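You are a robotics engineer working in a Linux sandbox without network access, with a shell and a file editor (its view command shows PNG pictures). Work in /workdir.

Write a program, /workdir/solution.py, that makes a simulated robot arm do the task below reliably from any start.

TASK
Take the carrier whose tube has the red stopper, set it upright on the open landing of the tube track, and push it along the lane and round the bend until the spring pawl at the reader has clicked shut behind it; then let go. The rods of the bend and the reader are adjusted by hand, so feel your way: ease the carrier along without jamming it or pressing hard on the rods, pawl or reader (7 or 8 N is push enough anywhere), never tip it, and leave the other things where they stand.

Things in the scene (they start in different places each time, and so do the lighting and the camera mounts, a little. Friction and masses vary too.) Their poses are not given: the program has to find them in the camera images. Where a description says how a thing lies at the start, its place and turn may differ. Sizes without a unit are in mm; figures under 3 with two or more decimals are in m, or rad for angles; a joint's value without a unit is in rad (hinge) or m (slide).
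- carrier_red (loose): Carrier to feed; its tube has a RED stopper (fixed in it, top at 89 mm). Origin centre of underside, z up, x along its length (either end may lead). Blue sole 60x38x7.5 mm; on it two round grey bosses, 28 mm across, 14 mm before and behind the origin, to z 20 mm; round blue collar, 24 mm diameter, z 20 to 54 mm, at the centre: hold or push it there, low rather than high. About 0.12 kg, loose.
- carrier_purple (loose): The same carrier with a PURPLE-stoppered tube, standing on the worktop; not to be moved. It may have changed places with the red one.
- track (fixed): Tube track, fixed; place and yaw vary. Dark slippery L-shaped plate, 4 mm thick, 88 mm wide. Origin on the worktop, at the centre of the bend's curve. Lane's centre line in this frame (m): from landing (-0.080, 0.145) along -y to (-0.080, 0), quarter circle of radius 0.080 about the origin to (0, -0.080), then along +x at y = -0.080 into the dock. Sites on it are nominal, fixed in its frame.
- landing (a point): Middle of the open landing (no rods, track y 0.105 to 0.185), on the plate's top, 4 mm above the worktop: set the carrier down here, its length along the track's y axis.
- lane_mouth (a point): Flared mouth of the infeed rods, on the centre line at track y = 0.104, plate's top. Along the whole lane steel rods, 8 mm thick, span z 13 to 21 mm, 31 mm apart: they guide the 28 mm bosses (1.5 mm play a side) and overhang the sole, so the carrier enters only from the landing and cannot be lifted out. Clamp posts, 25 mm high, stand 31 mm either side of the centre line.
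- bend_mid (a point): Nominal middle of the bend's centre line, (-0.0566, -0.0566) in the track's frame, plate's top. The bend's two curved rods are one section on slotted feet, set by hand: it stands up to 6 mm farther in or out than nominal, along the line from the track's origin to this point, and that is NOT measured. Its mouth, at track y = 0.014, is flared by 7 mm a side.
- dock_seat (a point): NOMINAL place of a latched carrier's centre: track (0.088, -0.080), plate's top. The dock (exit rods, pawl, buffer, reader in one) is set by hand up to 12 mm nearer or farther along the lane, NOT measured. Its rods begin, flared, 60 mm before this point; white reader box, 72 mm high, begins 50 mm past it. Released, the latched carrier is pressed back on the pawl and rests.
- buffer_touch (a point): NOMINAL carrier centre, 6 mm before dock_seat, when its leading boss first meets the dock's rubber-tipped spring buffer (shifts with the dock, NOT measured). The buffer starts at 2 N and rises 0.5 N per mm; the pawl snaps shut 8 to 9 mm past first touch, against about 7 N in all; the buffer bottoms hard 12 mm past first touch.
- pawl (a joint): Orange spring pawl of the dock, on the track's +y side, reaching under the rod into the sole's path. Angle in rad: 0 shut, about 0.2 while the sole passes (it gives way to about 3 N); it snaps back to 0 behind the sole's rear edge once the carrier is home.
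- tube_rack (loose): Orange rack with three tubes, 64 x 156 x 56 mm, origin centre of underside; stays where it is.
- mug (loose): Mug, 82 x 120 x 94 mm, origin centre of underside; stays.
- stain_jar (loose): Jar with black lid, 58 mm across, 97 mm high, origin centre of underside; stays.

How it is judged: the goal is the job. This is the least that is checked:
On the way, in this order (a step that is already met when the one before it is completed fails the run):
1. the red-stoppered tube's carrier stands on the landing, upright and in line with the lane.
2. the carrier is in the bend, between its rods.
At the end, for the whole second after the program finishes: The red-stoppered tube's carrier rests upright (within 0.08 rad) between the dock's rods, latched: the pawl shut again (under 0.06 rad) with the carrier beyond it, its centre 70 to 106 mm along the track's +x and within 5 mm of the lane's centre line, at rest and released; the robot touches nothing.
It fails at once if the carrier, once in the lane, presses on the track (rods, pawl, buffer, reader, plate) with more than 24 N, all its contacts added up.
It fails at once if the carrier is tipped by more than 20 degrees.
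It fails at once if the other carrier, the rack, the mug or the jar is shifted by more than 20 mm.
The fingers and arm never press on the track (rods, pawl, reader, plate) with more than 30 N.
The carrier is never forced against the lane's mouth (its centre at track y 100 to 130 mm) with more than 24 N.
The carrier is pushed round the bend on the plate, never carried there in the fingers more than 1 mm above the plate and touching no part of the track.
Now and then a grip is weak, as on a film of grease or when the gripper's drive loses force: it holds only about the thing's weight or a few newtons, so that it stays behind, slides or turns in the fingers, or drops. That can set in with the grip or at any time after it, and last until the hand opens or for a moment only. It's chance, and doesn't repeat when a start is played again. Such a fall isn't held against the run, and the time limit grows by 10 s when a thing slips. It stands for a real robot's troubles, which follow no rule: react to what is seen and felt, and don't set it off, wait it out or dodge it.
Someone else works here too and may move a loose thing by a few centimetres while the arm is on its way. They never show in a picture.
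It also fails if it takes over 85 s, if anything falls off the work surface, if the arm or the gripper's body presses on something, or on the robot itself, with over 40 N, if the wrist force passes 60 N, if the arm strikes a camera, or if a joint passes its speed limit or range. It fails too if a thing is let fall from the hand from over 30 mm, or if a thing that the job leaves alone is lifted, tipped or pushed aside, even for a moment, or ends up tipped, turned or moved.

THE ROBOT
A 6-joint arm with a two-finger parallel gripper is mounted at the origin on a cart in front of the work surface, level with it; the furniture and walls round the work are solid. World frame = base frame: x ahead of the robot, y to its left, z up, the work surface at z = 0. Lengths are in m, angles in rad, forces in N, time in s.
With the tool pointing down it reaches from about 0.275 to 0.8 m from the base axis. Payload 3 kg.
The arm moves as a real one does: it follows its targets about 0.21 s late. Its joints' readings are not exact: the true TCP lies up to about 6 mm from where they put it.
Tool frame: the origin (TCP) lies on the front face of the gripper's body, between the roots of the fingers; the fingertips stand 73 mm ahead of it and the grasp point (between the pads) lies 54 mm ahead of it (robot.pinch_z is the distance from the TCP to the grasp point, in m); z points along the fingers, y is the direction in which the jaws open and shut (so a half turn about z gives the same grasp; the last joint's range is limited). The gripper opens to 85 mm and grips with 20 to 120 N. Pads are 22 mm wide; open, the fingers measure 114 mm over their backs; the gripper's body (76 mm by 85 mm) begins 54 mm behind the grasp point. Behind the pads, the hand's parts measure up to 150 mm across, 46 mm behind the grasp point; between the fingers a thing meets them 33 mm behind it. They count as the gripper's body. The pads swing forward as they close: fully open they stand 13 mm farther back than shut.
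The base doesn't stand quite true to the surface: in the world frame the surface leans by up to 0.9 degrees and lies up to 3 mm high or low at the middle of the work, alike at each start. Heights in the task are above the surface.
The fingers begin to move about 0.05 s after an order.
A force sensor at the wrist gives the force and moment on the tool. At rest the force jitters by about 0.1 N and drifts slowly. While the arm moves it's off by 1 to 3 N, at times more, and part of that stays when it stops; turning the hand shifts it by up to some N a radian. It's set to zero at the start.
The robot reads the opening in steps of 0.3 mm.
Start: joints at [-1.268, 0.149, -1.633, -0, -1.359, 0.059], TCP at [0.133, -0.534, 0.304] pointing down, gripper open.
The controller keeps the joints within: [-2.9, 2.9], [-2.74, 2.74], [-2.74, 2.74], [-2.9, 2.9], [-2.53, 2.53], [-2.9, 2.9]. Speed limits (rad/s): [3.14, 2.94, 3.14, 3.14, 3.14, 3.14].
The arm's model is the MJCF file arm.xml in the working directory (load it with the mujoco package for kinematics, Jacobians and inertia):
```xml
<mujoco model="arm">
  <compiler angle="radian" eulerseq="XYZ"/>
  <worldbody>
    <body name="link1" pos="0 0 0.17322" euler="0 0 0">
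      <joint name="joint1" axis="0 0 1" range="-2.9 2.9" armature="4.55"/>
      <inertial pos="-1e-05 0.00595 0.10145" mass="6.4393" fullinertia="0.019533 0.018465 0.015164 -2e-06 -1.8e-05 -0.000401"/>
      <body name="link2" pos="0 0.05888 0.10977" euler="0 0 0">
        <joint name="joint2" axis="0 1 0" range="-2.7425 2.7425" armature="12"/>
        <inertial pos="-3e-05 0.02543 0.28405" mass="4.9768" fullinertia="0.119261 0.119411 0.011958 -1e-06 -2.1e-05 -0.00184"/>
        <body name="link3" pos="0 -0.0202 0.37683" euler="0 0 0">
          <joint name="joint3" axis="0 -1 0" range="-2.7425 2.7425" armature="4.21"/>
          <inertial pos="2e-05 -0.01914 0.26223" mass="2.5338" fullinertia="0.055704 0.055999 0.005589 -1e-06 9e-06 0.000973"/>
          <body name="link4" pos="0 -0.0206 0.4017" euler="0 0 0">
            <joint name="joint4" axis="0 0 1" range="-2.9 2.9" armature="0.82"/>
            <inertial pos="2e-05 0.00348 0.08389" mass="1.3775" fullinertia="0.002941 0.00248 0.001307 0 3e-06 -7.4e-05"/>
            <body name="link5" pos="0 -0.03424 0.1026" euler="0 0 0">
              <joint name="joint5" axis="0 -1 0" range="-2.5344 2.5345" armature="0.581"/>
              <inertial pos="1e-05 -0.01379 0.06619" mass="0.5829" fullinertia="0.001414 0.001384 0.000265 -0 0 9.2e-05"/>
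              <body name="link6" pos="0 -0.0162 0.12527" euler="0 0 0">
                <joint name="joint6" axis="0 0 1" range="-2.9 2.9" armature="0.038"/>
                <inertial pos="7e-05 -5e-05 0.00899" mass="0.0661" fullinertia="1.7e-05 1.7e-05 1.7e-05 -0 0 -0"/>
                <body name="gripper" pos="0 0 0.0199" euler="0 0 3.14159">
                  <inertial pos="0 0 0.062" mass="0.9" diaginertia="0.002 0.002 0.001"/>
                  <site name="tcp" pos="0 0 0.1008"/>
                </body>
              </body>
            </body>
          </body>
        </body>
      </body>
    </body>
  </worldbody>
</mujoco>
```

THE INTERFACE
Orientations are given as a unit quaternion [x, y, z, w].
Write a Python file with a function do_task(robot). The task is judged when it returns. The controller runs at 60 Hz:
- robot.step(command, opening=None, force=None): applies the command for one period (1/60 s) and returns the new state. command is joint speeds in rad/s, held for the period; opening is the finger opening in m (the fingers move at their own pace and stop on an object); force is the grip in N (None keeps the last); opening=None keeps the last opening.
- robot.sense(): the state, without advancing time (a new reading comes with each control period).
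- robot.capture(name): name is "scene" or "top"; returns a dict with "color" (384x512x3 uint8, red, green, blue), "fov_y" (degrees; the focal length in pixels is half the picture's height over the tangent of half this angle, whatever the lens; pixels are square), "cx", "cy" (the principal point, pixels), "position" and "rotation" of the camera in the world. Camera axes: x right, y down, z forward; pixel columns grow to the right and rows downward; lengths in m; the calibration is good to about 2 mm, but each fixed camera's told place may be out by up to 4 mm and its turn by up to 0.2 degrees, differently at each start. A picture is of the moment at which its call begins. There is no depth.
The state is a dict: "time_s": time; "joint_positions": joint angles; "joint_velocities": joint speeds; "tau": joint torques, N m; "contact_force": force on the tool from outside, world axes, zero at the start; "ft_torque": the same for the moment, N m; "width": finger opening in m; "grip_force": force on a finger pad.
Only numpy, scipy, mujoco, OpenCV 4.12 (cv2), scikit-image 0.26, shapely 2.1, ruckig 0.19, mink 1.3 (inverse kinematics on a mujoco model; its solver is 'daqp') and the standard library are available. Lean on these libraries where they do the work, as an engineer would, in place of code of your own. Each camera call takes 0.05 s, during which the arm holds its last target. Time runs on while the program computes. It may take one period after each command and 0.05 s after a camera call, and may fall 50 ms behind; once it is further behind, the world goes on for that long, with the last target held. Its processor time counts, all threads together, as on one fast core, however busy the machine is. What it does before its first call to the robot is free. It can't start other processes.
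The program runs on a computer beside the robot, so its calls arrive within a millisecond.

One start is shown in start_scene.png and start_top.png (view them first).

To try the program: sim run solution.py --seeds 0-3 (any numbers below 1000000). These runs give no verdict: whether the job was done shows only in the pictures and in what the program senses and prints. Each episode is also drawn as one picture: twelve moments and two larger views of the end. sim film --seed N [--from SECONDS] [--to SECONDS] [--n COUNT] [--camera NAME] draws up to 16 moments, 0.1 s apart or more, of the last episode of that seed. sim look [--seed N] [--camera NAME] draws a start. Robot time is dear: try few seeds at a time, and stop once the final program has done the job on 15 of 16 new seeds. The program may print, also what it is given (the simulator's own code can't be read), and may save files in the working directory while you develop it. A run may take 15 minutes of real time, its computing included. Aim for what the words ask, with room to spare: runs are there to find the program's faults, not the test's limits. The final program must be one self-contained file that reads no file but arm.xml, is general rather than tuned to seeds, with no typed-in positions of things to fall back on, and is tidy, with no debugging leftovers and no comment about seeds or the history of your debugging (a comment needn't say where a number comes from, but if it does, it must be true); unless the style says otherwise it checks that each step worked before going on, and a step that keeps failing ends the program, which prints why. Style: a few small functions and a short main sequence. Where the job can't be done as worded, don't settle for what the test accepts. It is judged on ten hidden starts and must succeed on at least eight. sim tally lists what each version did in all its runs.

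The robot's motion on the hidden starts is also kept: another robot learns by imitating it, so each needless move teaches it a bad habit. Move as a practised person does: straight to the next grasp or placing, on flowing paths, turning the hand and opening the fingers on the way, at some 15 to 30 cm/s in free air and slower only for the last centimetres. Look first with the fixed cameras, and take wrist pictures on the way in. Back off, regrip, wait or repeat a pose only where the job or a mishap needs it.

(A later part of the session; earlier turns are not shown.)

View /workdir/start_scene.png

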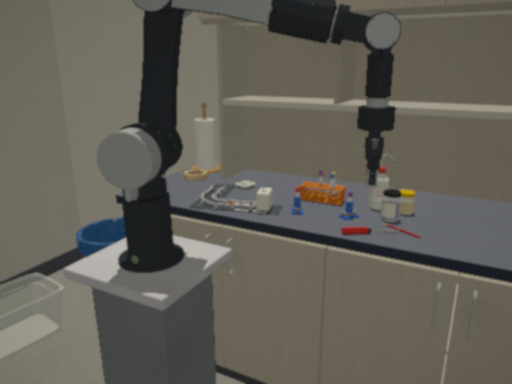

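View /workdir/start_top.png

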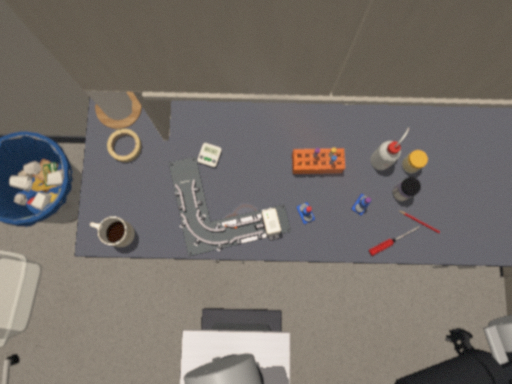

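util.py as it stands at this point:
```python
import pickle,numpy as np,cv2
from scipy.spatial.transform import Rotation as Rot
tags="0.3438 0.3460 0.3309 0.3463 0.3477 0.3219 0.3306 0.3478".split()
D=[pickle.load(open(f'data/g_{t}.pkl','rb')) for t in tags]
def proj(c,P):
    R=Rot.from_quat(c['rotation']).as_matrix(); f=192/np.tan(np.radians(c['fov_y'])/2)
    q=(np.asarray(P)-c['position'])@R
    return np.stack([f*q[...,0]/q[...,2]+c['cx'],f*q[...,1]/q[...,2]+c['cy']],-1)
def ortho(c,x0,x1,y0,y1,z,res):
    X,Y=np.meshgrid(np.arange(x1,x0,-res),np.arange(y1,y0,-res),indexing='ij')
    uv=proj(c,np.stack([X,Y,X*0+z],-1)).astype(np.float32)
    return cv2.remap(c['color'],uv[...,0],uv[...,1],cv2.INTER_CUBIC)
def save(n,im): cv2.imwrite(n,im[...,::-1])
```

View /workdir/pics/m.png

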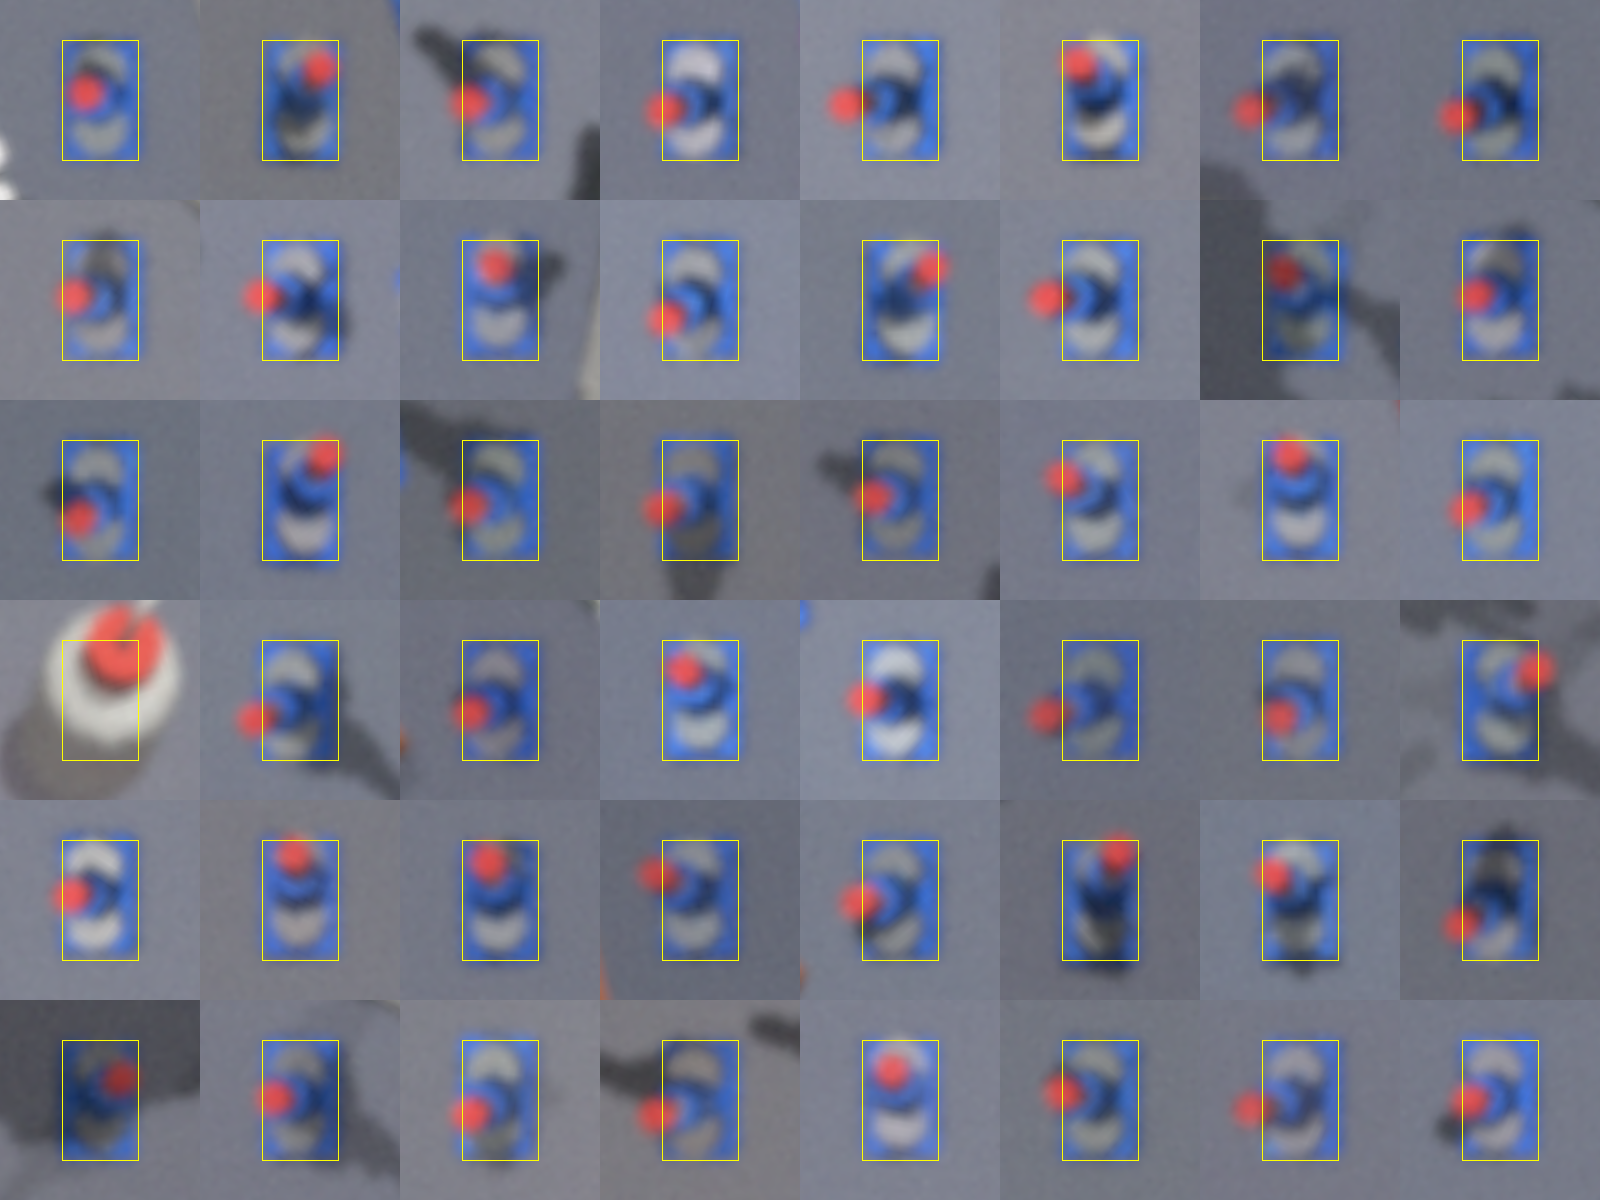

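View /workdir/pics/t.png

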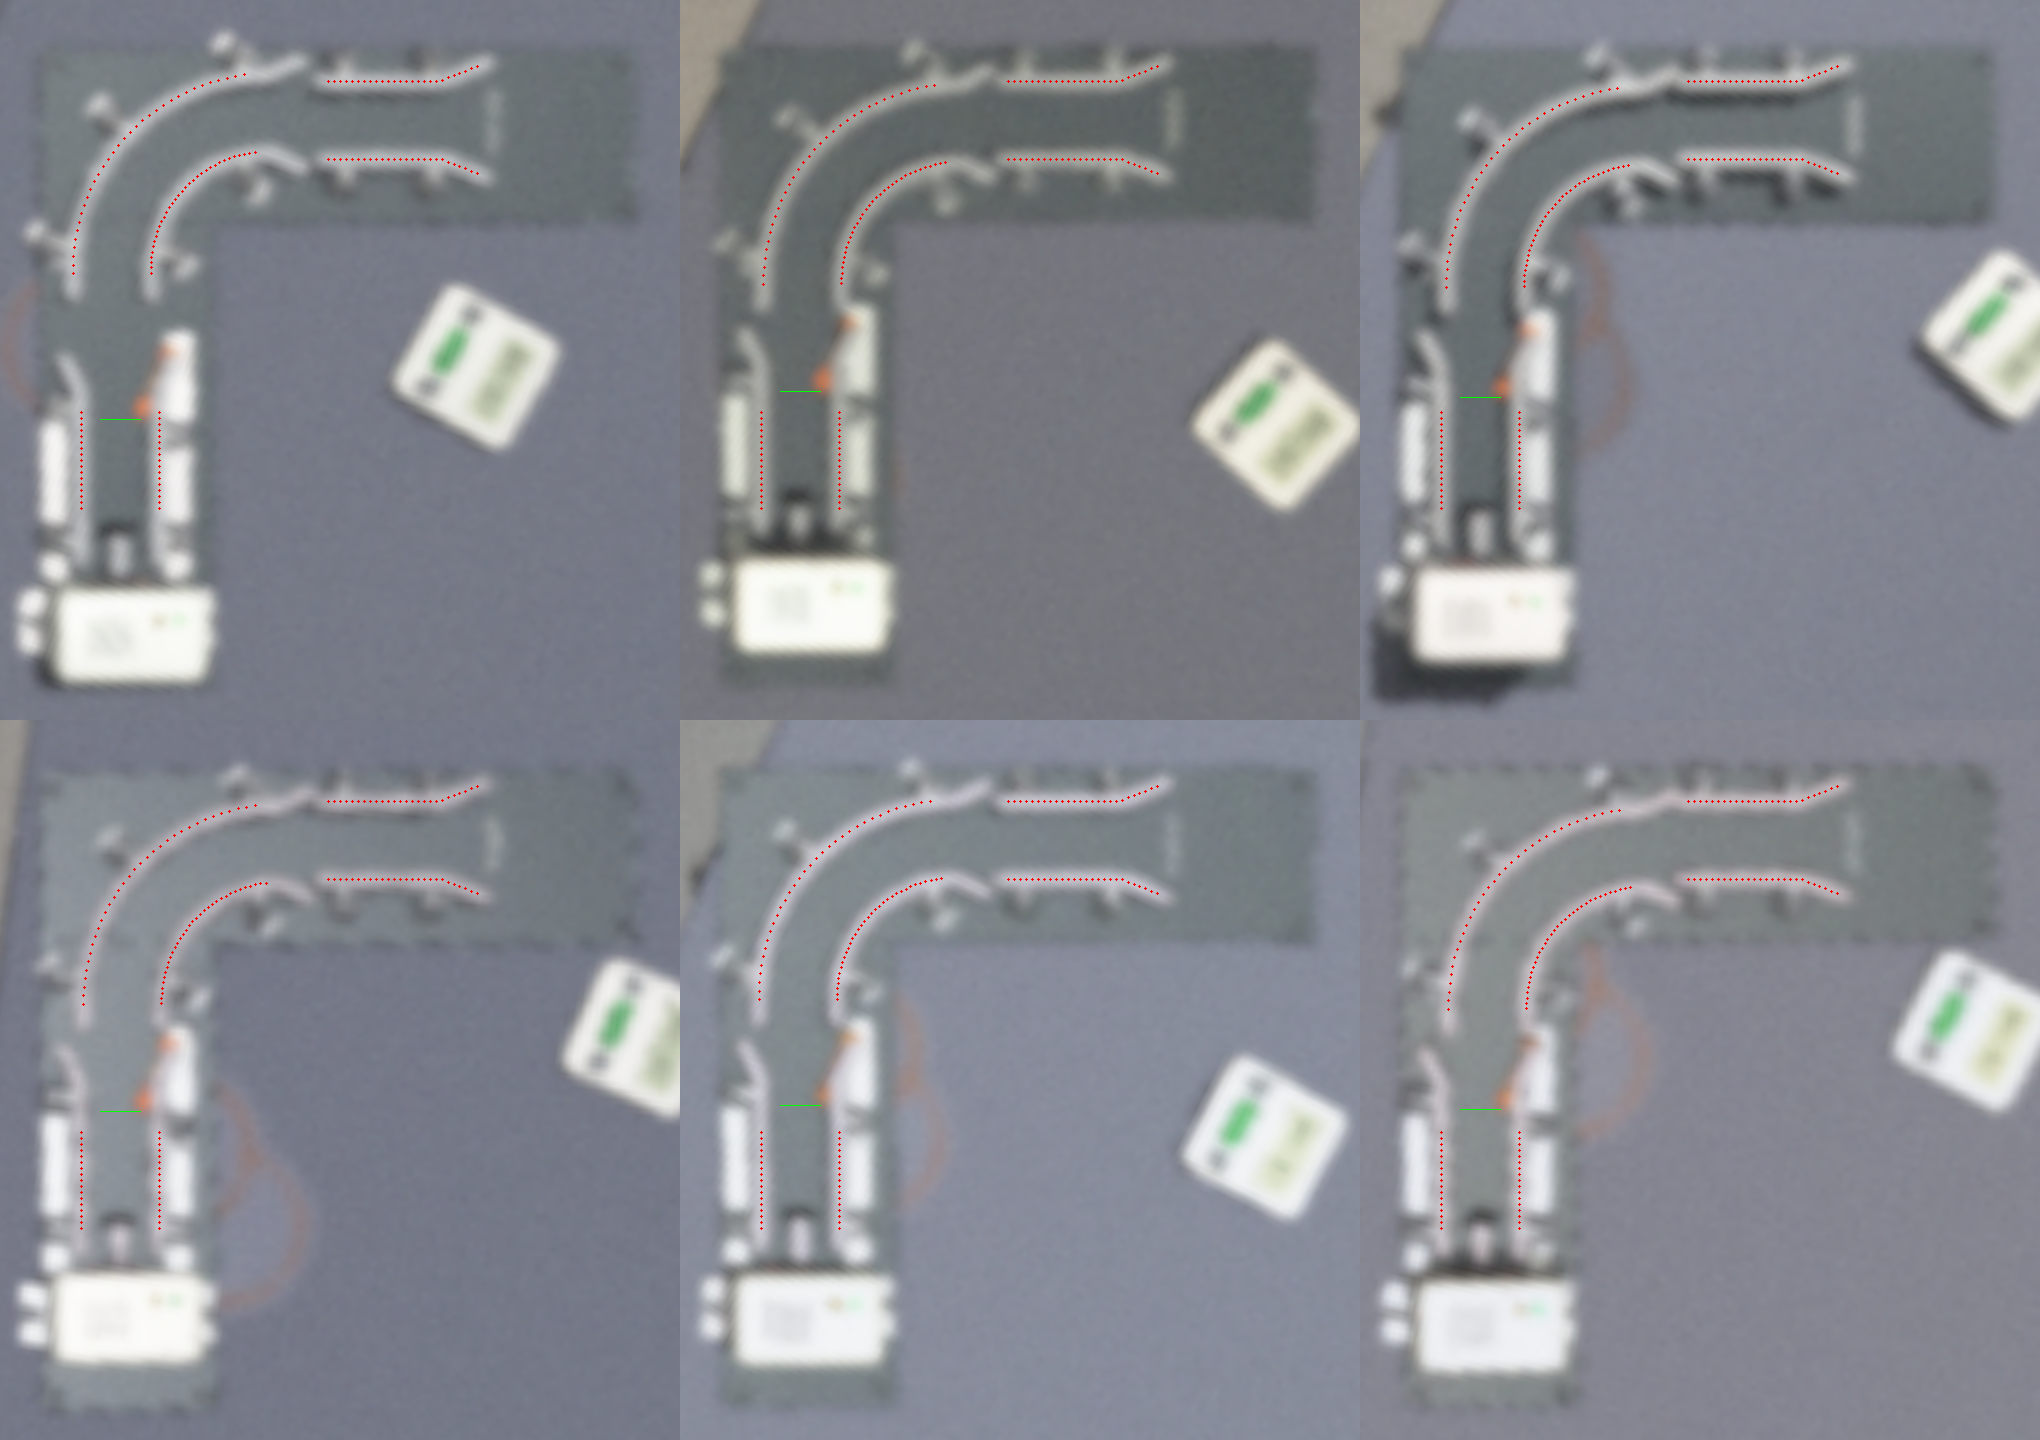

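```bash
cd /workdir; cat > motion.py <<'E'
import mink, mujoco, numpy as np
from ruckig import InputParameter, Ruckig, Trajectory
from scipy.spatial.transform import Rotation
DT=1/60
TIP=0.073
class Arm:
    def __init__(self, robot):
        self.robot = robot
        model = mujoco.MjModel.from_xml_path("arm.xml")
        self.target, self.actual = mink.Configuration(model), mink.Configuration(model)
        self.task = mink.FrameTask("tcp", "site", 1.0, 0.3)
        self.limits = [mink.ConfigurationLimit(model), mink.VelocityLimit(model, {f"joint{k}": 2.4 for k in range(1, 7)})]
        self.state = robot.sense()
        self.target.update(self.state["joint_positions"])
        self.goal, self.strokes = self.pose(), []
        self.log=[]
        self.opening=None; self.grip=None

    def pose(self):
        self.actual.update(self.state["joint_positions"])
        t = self.actual.get_transform_frame_to_world("tcp", "site").as_matrix()
        return np.array([*(t[:3, 3] + TIP * t[:3, 2]), np.arctan2(t[1, 1], t[0, 1])])

    def servo(self, pose):
        c, s = np.cos(pose[3]), np.sin(pose[3])
        down = mink.SO3.from_matrix(np.array([[-s, c, 0], [c, s, 0], [0, 0, -1]]))
        self.task.set_target(mink.SE3.from_rotation_and_translation(down, pose[:3] + [0, 0, TIP]))
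        speeds = mink.solve_ik(self.target, [self.task], DT, "daqp", 1e-6, limits=self.limits)
        self.target.integrate_inplace(speeds, DT)
        self.state = s = self.robot.step(speeds, self.opening, self.grip)
        self.log.append(np.r_[s['time_s'],pose,self.pose(),s['contact_force'],s['ft_torque'],s['width'],s['grip_force'],s['joint_positions'],self.target.q])

    def aim(self, goal, speed):
        delta = np.asarray(goal) - self.goal
        length = max(np.linalg.norm(delta[:3]), 0.15 * abs(delta[3]), 1e-6)
        ask, plan = InputParameter(1), Trajectory(1)
        ask.target_position, ask.max_velocity, ask.max_acceleration, ask.max_jerk = [1], [speed / length], [0.8 / length], [5 / length]
        Ruckig(1).calculate(ask, plan)
        share = [1 - plan.at_time(t)[0][0] for t in np.arange(DT, plan.duration, DT)]
        self.strokes.append([delta * k for k in share])
        self.goal = self.goal + delta

    def setpoint(self):
        return self.goal - sum(s[0] for s in self.strokes if s)

    def tick(self):
        self.servo(self.setpoint())
        self.strokes = [s[1:] for s in self.strokes if len(s) > 1]

    def run(self, until=lambda: False):
        while self.strokes:
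            self.tick()
            if until(): return True
        return False
    def halt(self):
        self.goal, self.strokes = self.setpoint(), []
    def wait(self,t):
        for _ in range(round(t/DT)): self.tick()
E
(cat percep.py motion.py; cat <<'E'
import pickle
def touch(arm,p,z0,z1,lim=3):
    arm.aim([*p[:2],z0,p[2]],.2); arm.run(); arm.wait(.4)
    f0=arm.state['contact_force'][2]
    arm.aim([*p[:2],z1,p[2]],.008)
    hit=arm.run(lambda: arm.state['contact_force'][2]-f0>lim); z=arm.pose()[2]
    print('touch',np.round(p,3),hit,round(z,4),arm.state['width'])
    arm.halt()
    return z
def do_task(robot):
    shot=robot.capture('top'); v=View(shot); _,xy,a,_=find_carrier(v,(1,-1,0))[0]
    arm=Arm(robot); print(arm.goal); y=arm.goal[3]
    pics=[shot]
    a=y+(a-y+np.pi/2)%np.pi-np.pi/2
    arm.opening=0.046
    arm.aim([*xy,.13,a],.28)
    n=0
    while arm.strokes:
        arm.tick(); n+=1
        if n%20==0: pics.append(dict(robot.capture('top'),pose=arm.pose()))
    arm.wait(.3)
    pics.append(dict(robot.capture('top'),pose=arm.pose())); pics.append(robot.capture('scene'))
    arm.aim([*xy,.055,a],.12); arm.run(); arm.opening=.027; arm.grip=20; arm.wait(.5)
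    touch(arm,[*xy,a],.05,.024)
    pics.append(robot.capture('scene'))
    arm.opening=.046; arm.aim([*xy,.13,a],.12); arm.run(); arm.opening=0
    for p in ([.385,-.3],[.63,-.08],[.56,.35]):
        arm.aim([*p,.13,y],.28); arm.run()
        touch(arm,[*p,y],.012,-.015)
        pics.append(dict(robot.capture('scene'),pose=arm.pose()))
        arm.aim([*p,.13,y],.2); arm.run()
    pickle.dump((np.array(arm.log),pics),open('data/probe_%.4f.pkl'%shot['position'][0],'wb'))
E
) > probe.py; sim run probe.py --seeds 0-2
```

```text
seed 0: ran (28.24 s, 0.19 s of it while the program computed)
  peaks (forces smoothed over 0.04 s; joint_speed as a share of its limit): {'wrist_N': 25.62, 'joint_speed': 0.27}
  printed:
    [ 0.13271128 -0.53349125  0.23034842 -2.89783553]
    touch [ 0.424 -0.122 -1.911] False 0.0258 0.027107999999999997
    touch [ 0.385 -0.3   -2.898] True 0.0057 0.0
    touch [ 0.63  -0.08  -2.898] True 0.0015 0.0
    touch [ 0.56   0.35  -2.898] True -0.0002 0.0
seed 1: ran (24.32 s, 0.11 s of it while the program computed)
  peaks (forces smoothed over 0.04 s; joint_speed as a share of its limit): {'wrist_N': 58.49, 'joint_speed': 0.51}
  printed:
    [ 0.13271771 -0.53349395  0.23035201 -2.8978262 ]
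    touch [ 0.477 -0.294 -3.691] True 0.0557 0.027107999999999997
    touch [ 0.385 -0.3   -2.898] True 0.0056 0.0
    touch [ 0.63  -0.08  -2.898] True 0.0016 0.0
    touch [ 0.56   0.35  -2.898] True -0.0002 0.0
seed 2: ran (24.54 s, 0.17 s of it while the program computed)
  peaks (forces smoothed over 0.04 s; joint_speed as a share of its limit): {'wrist_N': 43.41, 'joint_speed': 0.17}; upsets: ['carrier_red was moved 19 mm at 2.1 s']
  printed:
    [ 0.13272129 -0.5334894   0.2303427  -2.89781016]
    touch [ 0.495 -0.244 -2.539] True 0.0546 0.027107999999999997
    touch [ 0.385 -0.3   -2.898] True 0.0057 0.0
    touch [ 0.63  -0.08  -2.898] True 0.0015 0.0
    touch [ 0.56   0.35  -2.898] True -0.0002 0.0
seed 0 drawn, picture: /workdir/pics/film_11_0.png
seed 1 drawn, picture: /workdir/pics/film_11_1.png
seed 2 drawn, picture: /workdir/pics/film_11_2.png
3 run
```

View /workdir/pics/film_11_1.png

```bash
cd /workdir; python -c "import matplotlib" ; cat > a1.py <<'E'
from util import *
np.set_printoptions(suppress=True,linewidth=200,precision=4)
rows=[]
for t in tags[:3]:
    L,pics=pickle.load(open(f'data/probe_{t}.pkl','rb'))
    print(t)
    for r in L[(L[:,0]<6.5)][::9]: print(r[0].round(2),r[1:5],r[5:9],r[9:12].round(1),r[15:17])
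    tops=[p for p in pics if p['position'][2]>1]
    rows.append(np.hstack([cv2.resize(p['color'][130:310,230:430],None,fx=1.2,fy=1.2) for p in (tops+tops[-1:]*4)[2:10]]))
    print([p['pose'].round(3) for p in tops[2:]])
save('pics/m.png',np.vstack(rows))
E
python a1.py
```

View /workdir/pics/m.png

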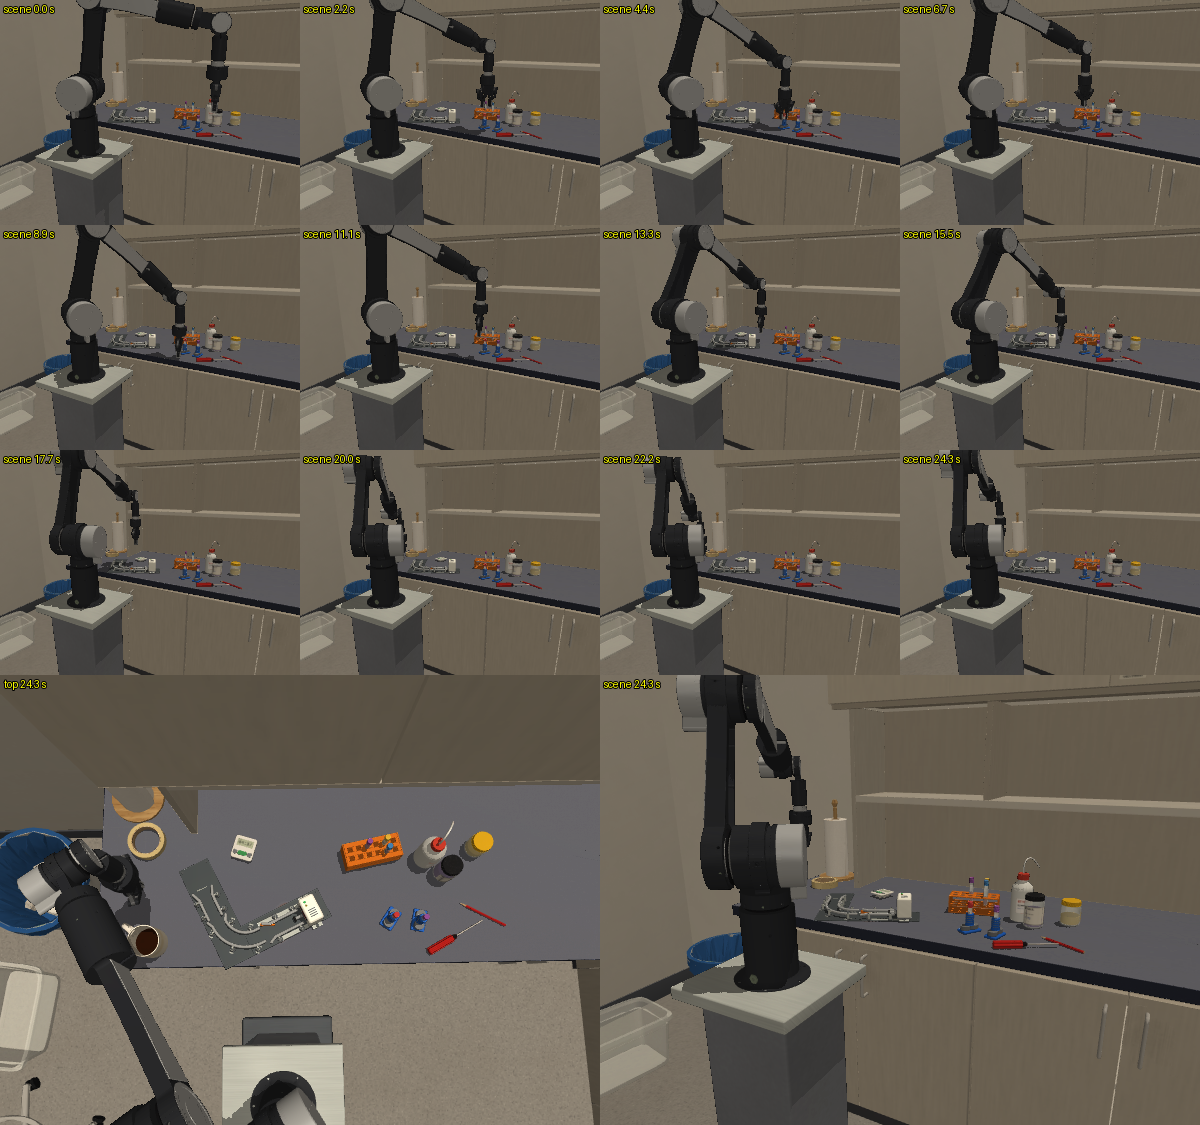

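```text
0.3438
0.26 [ 0.1327 -0.5335  0.2303 -2.8978] [ 0.1327 -0.5335  0.2303 -2.8978] [-0.   0.1  0. ] [0.0853 0.    ]
0.41 [ 0.1349 -0.5304  0.2296 -2.8904] [ 0.1327 -0.5335  0.2304 -2.8978] [-0.1 -0.1  0.1] [0.071 0.   ]
0.56 [ 0.1459 -0.5149  0.2258 -2.8532] [ 0.1332 -0.5315  0.2295 -2.8954] [-1.   0.1 -0.4] [0.0489 0.    ]
0.76 [ 0.1664 -0.486   0.2188 -2.784 ] [ 0.1445 -0.5157  0.2258 -2.8571] [-2.4 -1.6  1. ] [0.0459 0.    ]
0.91 [ 0.1902 -0.4525  0.2106 -2.7035] [ 0.161  -0.4939  0.2208 -2.8036] [-1. -1. -1.] [0.0459 0.    ]
1.11 [ 0.214  -0.4189  0.2024 -2.6229] [ 0.1878 -0.4562  0.2121 -2.714 ] [-0.7  0.6 -0.2] [0.0459 0.    ]
1.26 [ 0.2378 -0.3853  0.1942 -2.5423] [ 0.2075 -0.4291  0.2054 -2.6484] [-1.9 -0.1 -0.1] [0.0459 0.    ]
1.46 [ 0.2616 -0.3517  0.186  -2.4617] [ 0.2364 -0.3882  0.1954 -2.5483] [-1.2  0.1 -0.9] [0.0459 0.    ]
1.61 [ 0.2855 -0.3181  0.1778 -2.3811] [ 0.2557 -0.3614  0.189  -2.4818] [-1.8  1.4  0.9] [0.0459 0.    ]
1.81 [ 0.3093 -0.2845  0.1696 -2.3005] [ 0.285  -0.3202  0.1788 -2.3828] [-2.1  1.1 -1.1] [0.0459 0.    ]
1.96 [ 0.3331 -0.2509  0.1614 -2.2199] [ 0.3041 -0.2933  0.1724 -2.318 ] [-1.4 -1.6 -0.1] [0.0459 0.    ]
2.11 [ 0.357  -0.2173  0.1532 -2.1393] [ 0.3256 -0.2633  0.1651 -2.2458] [-2.6 -0.1  0.1] [0.0459 0.    ]
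2.31 [ 0.3808 -0.1837  0.145  -2.0587] [ 0.3535 -0.2254  0.159  -2.1534] [-3.3  0.4  1.5] [0.0459 0.    ]
2.46 [ 0.4036 -0.1516  0.1372 -1.9816] [ 0.3742 -0.1962  0.1522 -2.0832] [-3.4 -0.7 -0.5] [0.0459 0.    ]
2.66 [ 0.4188 -0.13    0.1319 -1.9299] [ 0.3961 -0.1574  0.139  -1.9934] [-3.2 -0.6 -0.4] [0.0459 0.    ]
2.81 [ 0.4242 -0.1225  0.1301 -1.9119] [ 0.4098 -0.138   0.1346 -1.947 ] [-3.1 -0.7 -0.5] [0.0459 0.    ]
3.01 [ 0.4244 -0.1222  0.13   -1.9111] [ 0.4208 -0.1254  0.1315 -1.9178] [-4.1 -1.6 -0. ] [0.0459 0.    ]
3.16 [ 0.4244 -0.1222  0.13   -1.9111] [ 0.4233 -0.1231  0.1307 -1.9128] [-3.6 -1.2 -0.4] [0.0459 0.    ]
3.41 [ 0.4244 -0.1222  0.1295 -1.9111] [ 0.4244 -0.1225  0.1305 -1.9116] [-3.8 -1.3 -0. ] [0.0459 0.    ]
3.56 [ 0.4244 -0.1222  0.1202 -1.9111] [ 0.425  -0.1224  0.1299 -1.9113] [-3.7 -1.4 -0. ] [0.0459 0.    ]
3.71 [ 0.4244 -0.1222  0.1026 -1.9111] [ 0.4287 -0.1231  0.1257 -1.9112] [-3.4 -1.7  0.7] [0.0459 0.    ]
3.86 [ 0.4244 -0.1222  0.0846 -1.9111] [ 0.4277 -0.1229  0.1102 -1.9111] [-3.3 -1.  -0. ] [0.0459 0.    ]
4.01 [ 0.4244 -0.1222  0.0668 -1.9111] [ 0.4258 -0.1225  0.0914 -1.9111] [-3.7 -0.3 -0.1] [0.0459 0.    ]
4.16 [ 0.4244 -0.1222  0.0559 -1.9111] [ 0.4253 -0.1223  0.0738 -1.9111] [-3.4 -2.6 -0.6] [0.0459 0.    ]
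4.31 [ 0.4244 -0.1222  0.055  -1.9111] [ 0.4247 -0.1222  0.0613 -1.9112] [-3.5 -1.  -0.8] [0.0459 0.    ]
4.46 [ 0.4244 -0.1222  0.055  -1.9111] [ 0.4248 -0.1222  0.0571 -1.9112] [-3.3 -0.9 -0.4] [0.0274 0.    ]
4.61 [ 0.4244 -0.1222  0.055  -1.9111] [ 0.4251 -0.1223  0.0562 -1.9112] [-3.6 -1.   0.1] [0.0271 0.    ]
4.76 [ 0.4244 -0.1222  0.055  -1.9111] [ 0.425  -0.1223  0.0558 -1.9112] [-3.7 -1.2  0. ] [0.0271 0.    ]
4.91 [ 0.4244 -0.1222  0.0528 -1.9111] [ 0.4249 -0.1223  0.0555 -1.9112] [-3.4 -1.1  0.1] [0.0271 0.    ]
5.06 [ 0.4244 -0.1222  0.05   -1.9111] [ 0.425  -0.1223  0.0538 -1.9112] [-3.5 -1.4 -0.2] [0.0271 0.    ]
5.21 [ 0.4244 -0.1222  0.05   -1.9111] [ 0.4247 -0.1222  0.0514 -1.9112] [-3.6 -1.5 -0.1] [0.0271 0.    ]
5.36 [ 0.4244 -0.1222  0.05   -1.9111] [ 0.4248 -0.1222  0.0507 -1.9112] [-3.6 -1.   0.2] [0.0271 0.    ]
5.51 [ 0.4244 -0.1222  0.05   -1.9111] [ 0.4249 -0.1223  0.0506 -1.9112] [-3.6 -1.2  0.1] [0.0271 0.    ]
5.66 [ 0.4244 -0.1222  0.0489 -1.9111] [ 0.4249 -0.1223  0.0504 -1.9112] [-3.5 -1.1  0.1] [0.0271 0.    ]
5.81 [ 0.4244 -0.1222  0.0477 -1.9111] [ 0.4249 -0.1223  0.0496 -1.9112] [-3.4 -1.   0.1] [0.0271 0.    ]
5.96 [ 0.4244 -0.1222  0.0465 -1.9111] [ 0.4248 -0.1222  0.0485 -1.9112] [-3.4 -1.   0. ] [0.0271 0.    ]
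6.11 [ 0.4244 -0.1222  0.0453 -1.9111] [ 0.4248 -0.1223  0.0473 -1.9112] [-3.5 -0.9  0. ] [0.0271 0.    ]
6.26 [ 0.4244 -0.1222  0.0441 -1.9111] [ 0.4248 -0.1223  0.0461 -1.9112] [-3.7 -1.2  0. ] [0.0271 0.    ]
6.41 [ 0.4244 -0.1222  0.0429 -1.9111] [ 0.4248 -0.1223  0.0449 -1.9112] [-3.5 -1.  -0. ] [0.0271 0.    ]
[array([ 0.168, -0.484,  0.219, -2.781]), array([ 0.22 , -0.412,  0.201, -2.607]), array([ 0.273, -0.338,  0.183, -2.425]), array([ 0.326, -0.263,  0.165, -2.246]), array([ 0.378, -0.189,  0.15 , -2.067]), array([ 0.415, -0.132,  0.133, -1.933]), array([ 0.424, -0.123,  0.131, -1.912])]
0.3460
0.18 [ 0.1327 -0.5335  0.2304 -2.8978] [ 0.1327 -0.5335  0.2303 -2.8978] [ 0.  -0.  -0.1] [0.0853 0.    ]
0.32 [ 0.1358 -0.5313  0.2295 -2.9049] [ 0.1327 -0.5335  0.2303 -2.8978] [-0.   0.1  0. ] [0.071 0.   ]
0.48 [ 0.1513 -0.5206  0.2249 -2.9406] [ 0.1341 -0.5325  0.2298 -2.9101] [-0.4  0.2  0.7] [0.0489 0.    ]
0.68 [ 0.1801 -0.5005  0.2166 -3.0069] [ 0.1491 -0.5218  0.2248 -2.9449] [-1.2 -0.1 -0.6] [0.0459 0.    ]
0.82 [ 0.2135 -0.4772  0.2068 -3.084 ] [ 0.171  -0.5072  0.2186 -2.997 ] [-1.  -0.5 -0.3] [0.0459 0.    ]
1.02 [ 0.2471 -0.4538  0.197  -3.1612] [ 0.2085 -0.4813  0.2078 -3.0786] [-1.1 -0.5  0. ] [0.0459 0.    ]
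1.18 [ 0.2806 -0.4305  0.1873 -3.2385] [ 0.2361 -0.4626  0.2001  3.1389] [-2.4 -0.9 -1.6] [0.0459 0.    ]
1.38 [ 0.3141 -0.4072  0.1775 -3.3157] [ 0.2769 -0.4344  0.1885  3.0484] [0.4 0.7 0.5] [0.0459 0.    ]
1.52 [ 0.3476 -0.3838  0.1677 -3.3929] [ 0.3044 -0.4161  0.1837  2.9835] [-1.1 -0.4  0.7] [0.0459 0.    ]
1.72 [ 0.3811 -0.3605  0.158  -3.4701] [ 0.346  -0.3879  0.1735  2.8901] [-1.8 -0.3 -0.1] [0.0459 0.    ]
1.88 [ 0.4146 -0.3371  0.1482 -3.5473] [ 0.3711 -0.3673  0.1631  2.8273] [-1.4  0.3  2.1] [0.0459 0.    ]
2.02 [ 0.4469 -0.3147  0.1388 -3.6216] [ 0.3996 -0.3455  0.1527  2.7568] [-2.1 -0.6 -0.6] [0.0459 0.    ]
2.22 [ 0.4688 -0.2994  0.1324 -3.6722] [ 0.4361 -0.3202  0.1421  2.6765] [ 0.4  0.6 -0.5] [0.0459 0.    ]
2.38 [ 0.4768 -0.2938  0.1301 -3.6904] [ 0.4565 -0.3058  0.1362  2.6307] [-1.4  0.2  0.7] [0.0459 0.    ]
2.58 [ 0.4772 -0.2936  0.13   -3.6914] [ 0.4707 -0.296   0.132   2.6007] [-1.6  0.4 -0.3] [0.0459 0.    ]
2.72 [ 0.4772 -0.2936  0.13   -3.6914] [ 0.475  -0.2945  0.1312  2.5939] [-1.8 -0.7  0.1] [0.0459 0.    ]
2.98 [ 0.4772 -0.2936  0.1298 -3.6914] [ 0.4769 -0.2938  0.1306  2.5917] [-2.3 -0.4 -0.1] [0.0459 0.    ]
3.12 [ 0.4772 -0.2936  0.1219 -3.6914] [ 0.4774 -0.2938  0.1302  2.5917] [-2.1 -0.4  0.4] [0.0459 0.    ]
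3.28 [ 0.4772 -0.2936  0.1046 -3.6914] [ 0.4801 -0.2952  0.1264  2.5918] [-1.6 -0.1 -0.1] [0.0459 0.    ]
3.42 [ 0.4772 -0.2936  0.0866 -3.6914] [ 0.4805 -0.2954  0.1127  2.5918] [-0.7 -0.   0.6] [0.0459 0.    ]
3.58 [ 0.4772 -0.2936  0.0687 -3.6914] [ 0.4785 -0.2942  0.0936  2.5918] [-2.3 -0.4 -0.7] [0.0459 0.    ]
3.72 [ 0.4772 -0.2936  0.0564 -3.6914] [ 0.478  -0.294   0.0757  2.5918] [-1.1  0.1 -0.9] [0.0459 0.    ]
3.88 [ 0.4772 -0.2936  0.055  -3.6914] [ 0.4775 -0.2937  0.0623  2.5918] [-2.2 -0.2 -0.9] [0.0459 0.    ]
4.03 [ 0.4772 -0.2936  0.055  -3.6914] [ 0.4781 -0.2941  0.0579  2.5918] [ 0.9 -2.2 18. ] [0.0281 8.962 ]
4.18 [ 0.4772 -0.2936  0.055  -3.6914] [ 0.4787 -0.2944  0.0578  2.5918] [-2.4 -0.4 18.1] [0.0271 9.074 ]
4.32 [ 0.4772 -0.2936  0.055  -3.6914] [ 0.4788 -0.2944  0.0578  2.5918] [-2.7 -0.3 18.1] [0.0271 9.0662]
4.47 [ 0.4772 -0.2936  0.0533 -3.6914] [ 0.4788 -0.2945  0.0578  2.5918] [-4.   0.4 17.7] [0.0271 8.9116]
4.62 [ 0.4772 -0.2936  0.05   -3.6914] [ 0.4791 -0.2947  0.0571  2.5918] [-6.6  2.2 35.8] [ 0.0271 17.7792]
4.78 [ 0.4772 -0.2936  0.05   -3.6914] [ 0.4794 -0.2948  0.0564  2.5919] [-9.8  4.2 49. ] [ 0.0271 24.2749]
4.92 [ 0.4772 -0.2936  0.05   -3.6914] [ 0.4796 -0.2949  0.0561  2.5919] [-10.8   4.8  51.6] [ 0.0271 25.684 ]
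5.08 [ 0.4772 -0.2936  0.05   -3.6914] [ 0.4796 -0.2949  0.0559  2.5919] [-11.    5.   52.1] [ 0.0271 25.913 ]
5.22 [ 0.4772 -0.2936  0.049  -3.6914] [ 0.4797 -0.295   0.0558  2.5919] [-11.2   5.2  53.4] [ 0.0271 26.4947]
5.42 [ 0.4772 -0.2936  0.0484 -3.6914] [ 0.4798 -0.295   0.0553  2.5919] [-11.6   6.1  54.4] [ 0.0284 27.0961]
5.58 [ 0.4772 -0.2936  0.0563 -3.6914] [ 0.4803 -0.2953  0.0544  2.5919] [-8.7  4.4 39.9] [ 0.0459 19.7389]
5.72 [ 0.4772 -0.2936  0.0736 -3.6914] [ 0.4799 -0.295   0.0548  2.5919] [-2.1  0.6 28.1] [ 0.0459 14.2733]
5.88 [ 0.4772 -0.2936  0.0916 -3.6914] [ 0.4748 -0.2922  0.061   2.5918] [-1.7 -0.5 -0.5] [0.0459 0.0331]
6.02 [ 0.4772 -0.2936  0.1096 -3.6914] [ 0.4745 -0.2921  0.0799  2.5918] [-1.6 -0.5  0.1] [0.0459 0.    ]
6.18 [ 0.4772 -0.2936  0.1256 -3.6914] [ 0.4771 -0.2935  0.1021  2.5918] [-2.1 -0.5  0.3] [0.0459 0.    ]
6.32 [ 0.4772 -0.2936  0.13   -3.6914] [ 0.4776 -0.2938  0.1191  2.5918] [-2.4 -0.5 -0.4] [0.0459 0.    ]
6.48 [ 0.4756 -0.2937  0.13   -3.6782] [ 0.4777 -0.2938  0.1272  2.5918] [-1.5 -0.5 -0.4] [0.0351 0.    ]
[array([ 0.18 , -0.501,  0.216, -3.018]), array([ 0.253, -0.451,  0.195,  3.099]), array([ 0.329, -0.4  ,  0.179,  2.928]), array([ 0.4  , -0.346,  0.153,  2.757]), array([ 0.46 , -0.303,  0.135,  2.623]), array([ 0.476, -0.294,  0.131,  2.593])]
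0.3309
0.24 [ 0.1327 -0.5335  0.2303 -2.8978] [ 0.1327 -0.5335  0.2303 -2.8978] [ 0.1 -0.  -0. ] [0.0853 0.    ]
0.39 [ 0.1357 -0.5311  0.2295 -2.8949] [ 0.1327 -0.5335  0.2303 -2.8978] [0.1 0.  0.1] [0.071 0.   ]
0.54 [ 0.1505 -0.5193  0.2254 -2.8802] [ 0.134  -0.5323  0.2297 -2.8979] [-0.2 -0.4  0.4] [0.0489 0.    ]
0.74 [ 0.178  -0.4973  0.2178 -2.853 ] [ 0.149  -0.5202  0.2254 -2.8833] [-0.7 -0.6 -0.2] [0.0459 0.    ]
0.89 [ 0.2101 -0.4718  0.2089 -2.8213] [ 0.1709 -0.5036  0.22   -2.8619] [ 0.7 -1.5  1.1] [0.0459 0.    ]
1.09 [ 0.2422 -0.4461  0.2    -2.7896] [ 0.207  -0.4749  0.2104 -2.8249] [ 0.4 -0.6  0.3] [0.0459 0.    ]
1.24 [ 0.2743 -0.4205  0.1912 -2.7579] [ 0.2333 -0.4543  0.2033 -2.7998] [-0.4 -0.2  0.1] [0.0459 0.    ]
1.44 [ 0.3063 -0.3949  0.1823 -2.7261] [ 0.2722 -0.4232  0.1924 -2.7602] [ 0.2  0.5 -1.3] [0.0459 0.    ]
1.59 [ 0.3384 -0.3693  0.1734 -2.6944] [ 0.2981 -0.4026  0.1858 -2.7354] [ 0.1  1.7 -0.1] [0.0459 0.    ]
1.79 [ 0.3705 -0.3437  0.1645 -2.6627] [ 0.3383 -0.372   0.1792 -2.6959] [ 0.4  0.4 -0.6] [0.0459 0.    ]
1.94 [ 0.4026 -0.3181  0.1556 -2.6309] [ 0.3638 -0.351   0.1721 -2.6705] [-1.8 -0.1 -0.2] [0.0459 0.    ]
2.09 [ 0.4347 -0.2925  0.1467 -2.5992] [ 0.3897 -0.326   0.1607 -2.6424] [ 0.5  0.4 -0.5] [0.0459 0.    ]
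2.29 [ 0.4656 -0.2678  0.1382 -2.5686] [ 0.4256 -0.2966  0.1501 -2.6054] [ 1.   0.3 -0.9] [0.0459 0.    ]
2.44 [ 0.4869 -0.2509  0.1323 -2.5476] [ 0.4522 -0.2756  0.1432 -2.5792] [-0.9  0.1 -0.1] [0.0459 0.    ]
2.64 [ 0.4947 -0.2446  0.1301 -2.5399] [ 0.4795 -0.2541  0.1354 -2.5514] [ 0.3  0.1 -0.5] [0.0459 0.    ]
2.79 [ 0.4951 -0.2443  0.13   -2.5395] [ 0.4899 -0.2474  0.1322 -2.5429] [ 0.4  0.4 -1.2] [0.0459 0.    ]
2.94 [ 0.4951 -0.2443  0.13   -2.5395] [ 0.4935 -0.2452  0.1309 -2.5406] [ 0.   0.4 -0.3] [0.0459 0.    ]
3.19 [ 0.4951 -0.2443  0.1298 -2.5395] [ 0.495  -0.2447  0.1307 -2.54  ] [0.  0.1 0. ] [0.0459 0.    ]
3.34 [ 0.4951 -0.2443  0.1219 -2.5395] [ 0.4954 -0.2446  0.1302 -2.5398] [ 0.4 -0.1  0.5] [0.0459 0.    ]
3.49 [ 0.4951 -0.2443  0.1046 -2.5395] [ 0.4983 -0.2457  0.1265 -2.5396] [-0.4  0.3  0.5] [0.0459 0.    ]
3.64 [ 0.4951 -0.2443  0.0866 -2.5395] [ 0.4986 -0.2458  0.1127 -2.5395] [-0.1 -0.8  1. ] [0.0459 0.    ]
3.79 [ 0.4951 -0.2443  0.0687 -2.5395] [ 0.4965 -0.2449  0.0936 -2.5395] [-0.4  0.5  0.3] [0.0459 0.    ]
3.94 [ 0.4951 -0.2443  0.0564 -2.5395] [ 0.496  -0.2447  0.0757 -2.5395] [1.  0.8 0.3] [0.0459 0.    ]
4.09 [ 0.4951 -0.2443  0.055  -2.5395] [ 0.4954 -0.2444  0.0623 -2.5395] [ 0.6 -0.2 -0.6] [0.0459 0.    ]
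4.24 [ 0.4951 -0.2443  0.055  -2.5395] [ 0.4955 -0.2444  0.0574 -2.5395] [1.1 1.1 1.5] [0.0281 1.2494]
4.39 [ 0.4951 -0.2443  0.055  -2.5395] [ 0.496  -0.2447  0.057  -2.5395] [-0.8  1.5  6.2] [0.0271 3.2578]
4.54 [ 0.4951 -0.2443  0.055  -2.5395] [ 0.4962 -0.2447  0.0568 -2.5395] [-1.2  1.5  7.6] [0.0271 3.8772]
4.69 [ 0.4951 -0.2443  0.0533 -2.5395] [ 0.4962 -0.2447  0.0567 -2.5395] [-1.2  1.7  8.4] [0.0271 4.1833]
4.84 [ 0.4951 -0.2443  0.05   -2.5395] [ 0.4966 -0.2449  0.056  -2.5394] [-3.2  3.3 18.3] [0.0271 9.2768]
4.99 [ 0.4951 -0.2443  0.05   -2.5395] [ 0.4969 -0.245   0.055  -2.5394] [-6.4  4.6 32. ] [ 0.0271 16.2498]
5.14 [ 0.4951 -0.2443  0.05   -2.5395] [ 0.4972 -0.2452  0.0548 -2.5394] [-7.1  4.8 35.6] [ 0.0271 17.8568]
5.29 [ 0.4951 -0.2443  0.05   -2.5395] [ 0.4973 -0.2452  0.0547 -2.5394] [-7.3  4.9 36.5] [ 0.0271 18.3166]
5.44 [ 0.4951 -0.2443  0.049  -2.5395] [ 0.4973 -0.2452  0.0546 -2.5394] [-7.7  5.2 38.1] [ 0.0271 19.0236]
5.64 [ 0.4951 -0.2443  0.0493 -2.5395] [ 0.4978 -0.2455  0.0541 -2.5394] [-5.4 -2.1 27.3] [ 0.0329 13.347 ]
5.79 [ 0.4951 -0.2443  0.06   -2.5395] [ 0.4979 -0.2456  0.0527 -2.5395] [-2.8 -3.  16.5] [0.0459 8.1408]
5.94 [ 0.4951 -0.2443  0.0779 -2.5395] [ 0.4964 -0.2448  0.0539 -2.5395] [ 2.  -1.1  5.8] [0.0459 3.1079]
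6.09 [ 0.4951 -0.2443  0.0959 -2.5395] [ 0.4909 -0.2425  0.0644 -2.5395] [-1.2  0.  -0.7] [0.0459 0.    ]
6.24 [ 0.4951 -0.2443  0.1139 -2.5395] [ 0.4938 -0.2437  0.0864 -2.5395] [-0.3 -0.3 -0. ] [0.0459 0.    ]
6.39 [ 0.4951 -0.2443  0.1277 -2.5395] [ 0.4953 -0.2444  0.1069 -2.5395] [-0.2  0.5 -1.1] [0.0459 0.    ]
[array([ 0.18 , -0.496,  0.218, -2.853]), array([ 0.25 , -0.441,  0.199, -2.784]), array([ 0.321, -0.385,  0.182, -2.713]), array([ 0.39 , -0.326,  0.161, -2.642]), array([ 0.458, -0.271,  0.142, -2.573]), array([ 0.494, -0.245,  0.131, -2.54 ])]
Traceback (most recent call last):
  File "<string>", line 1, in <module>
    import matplotlib
ModuleNotFoundError: No module named 'matplotlib'
```

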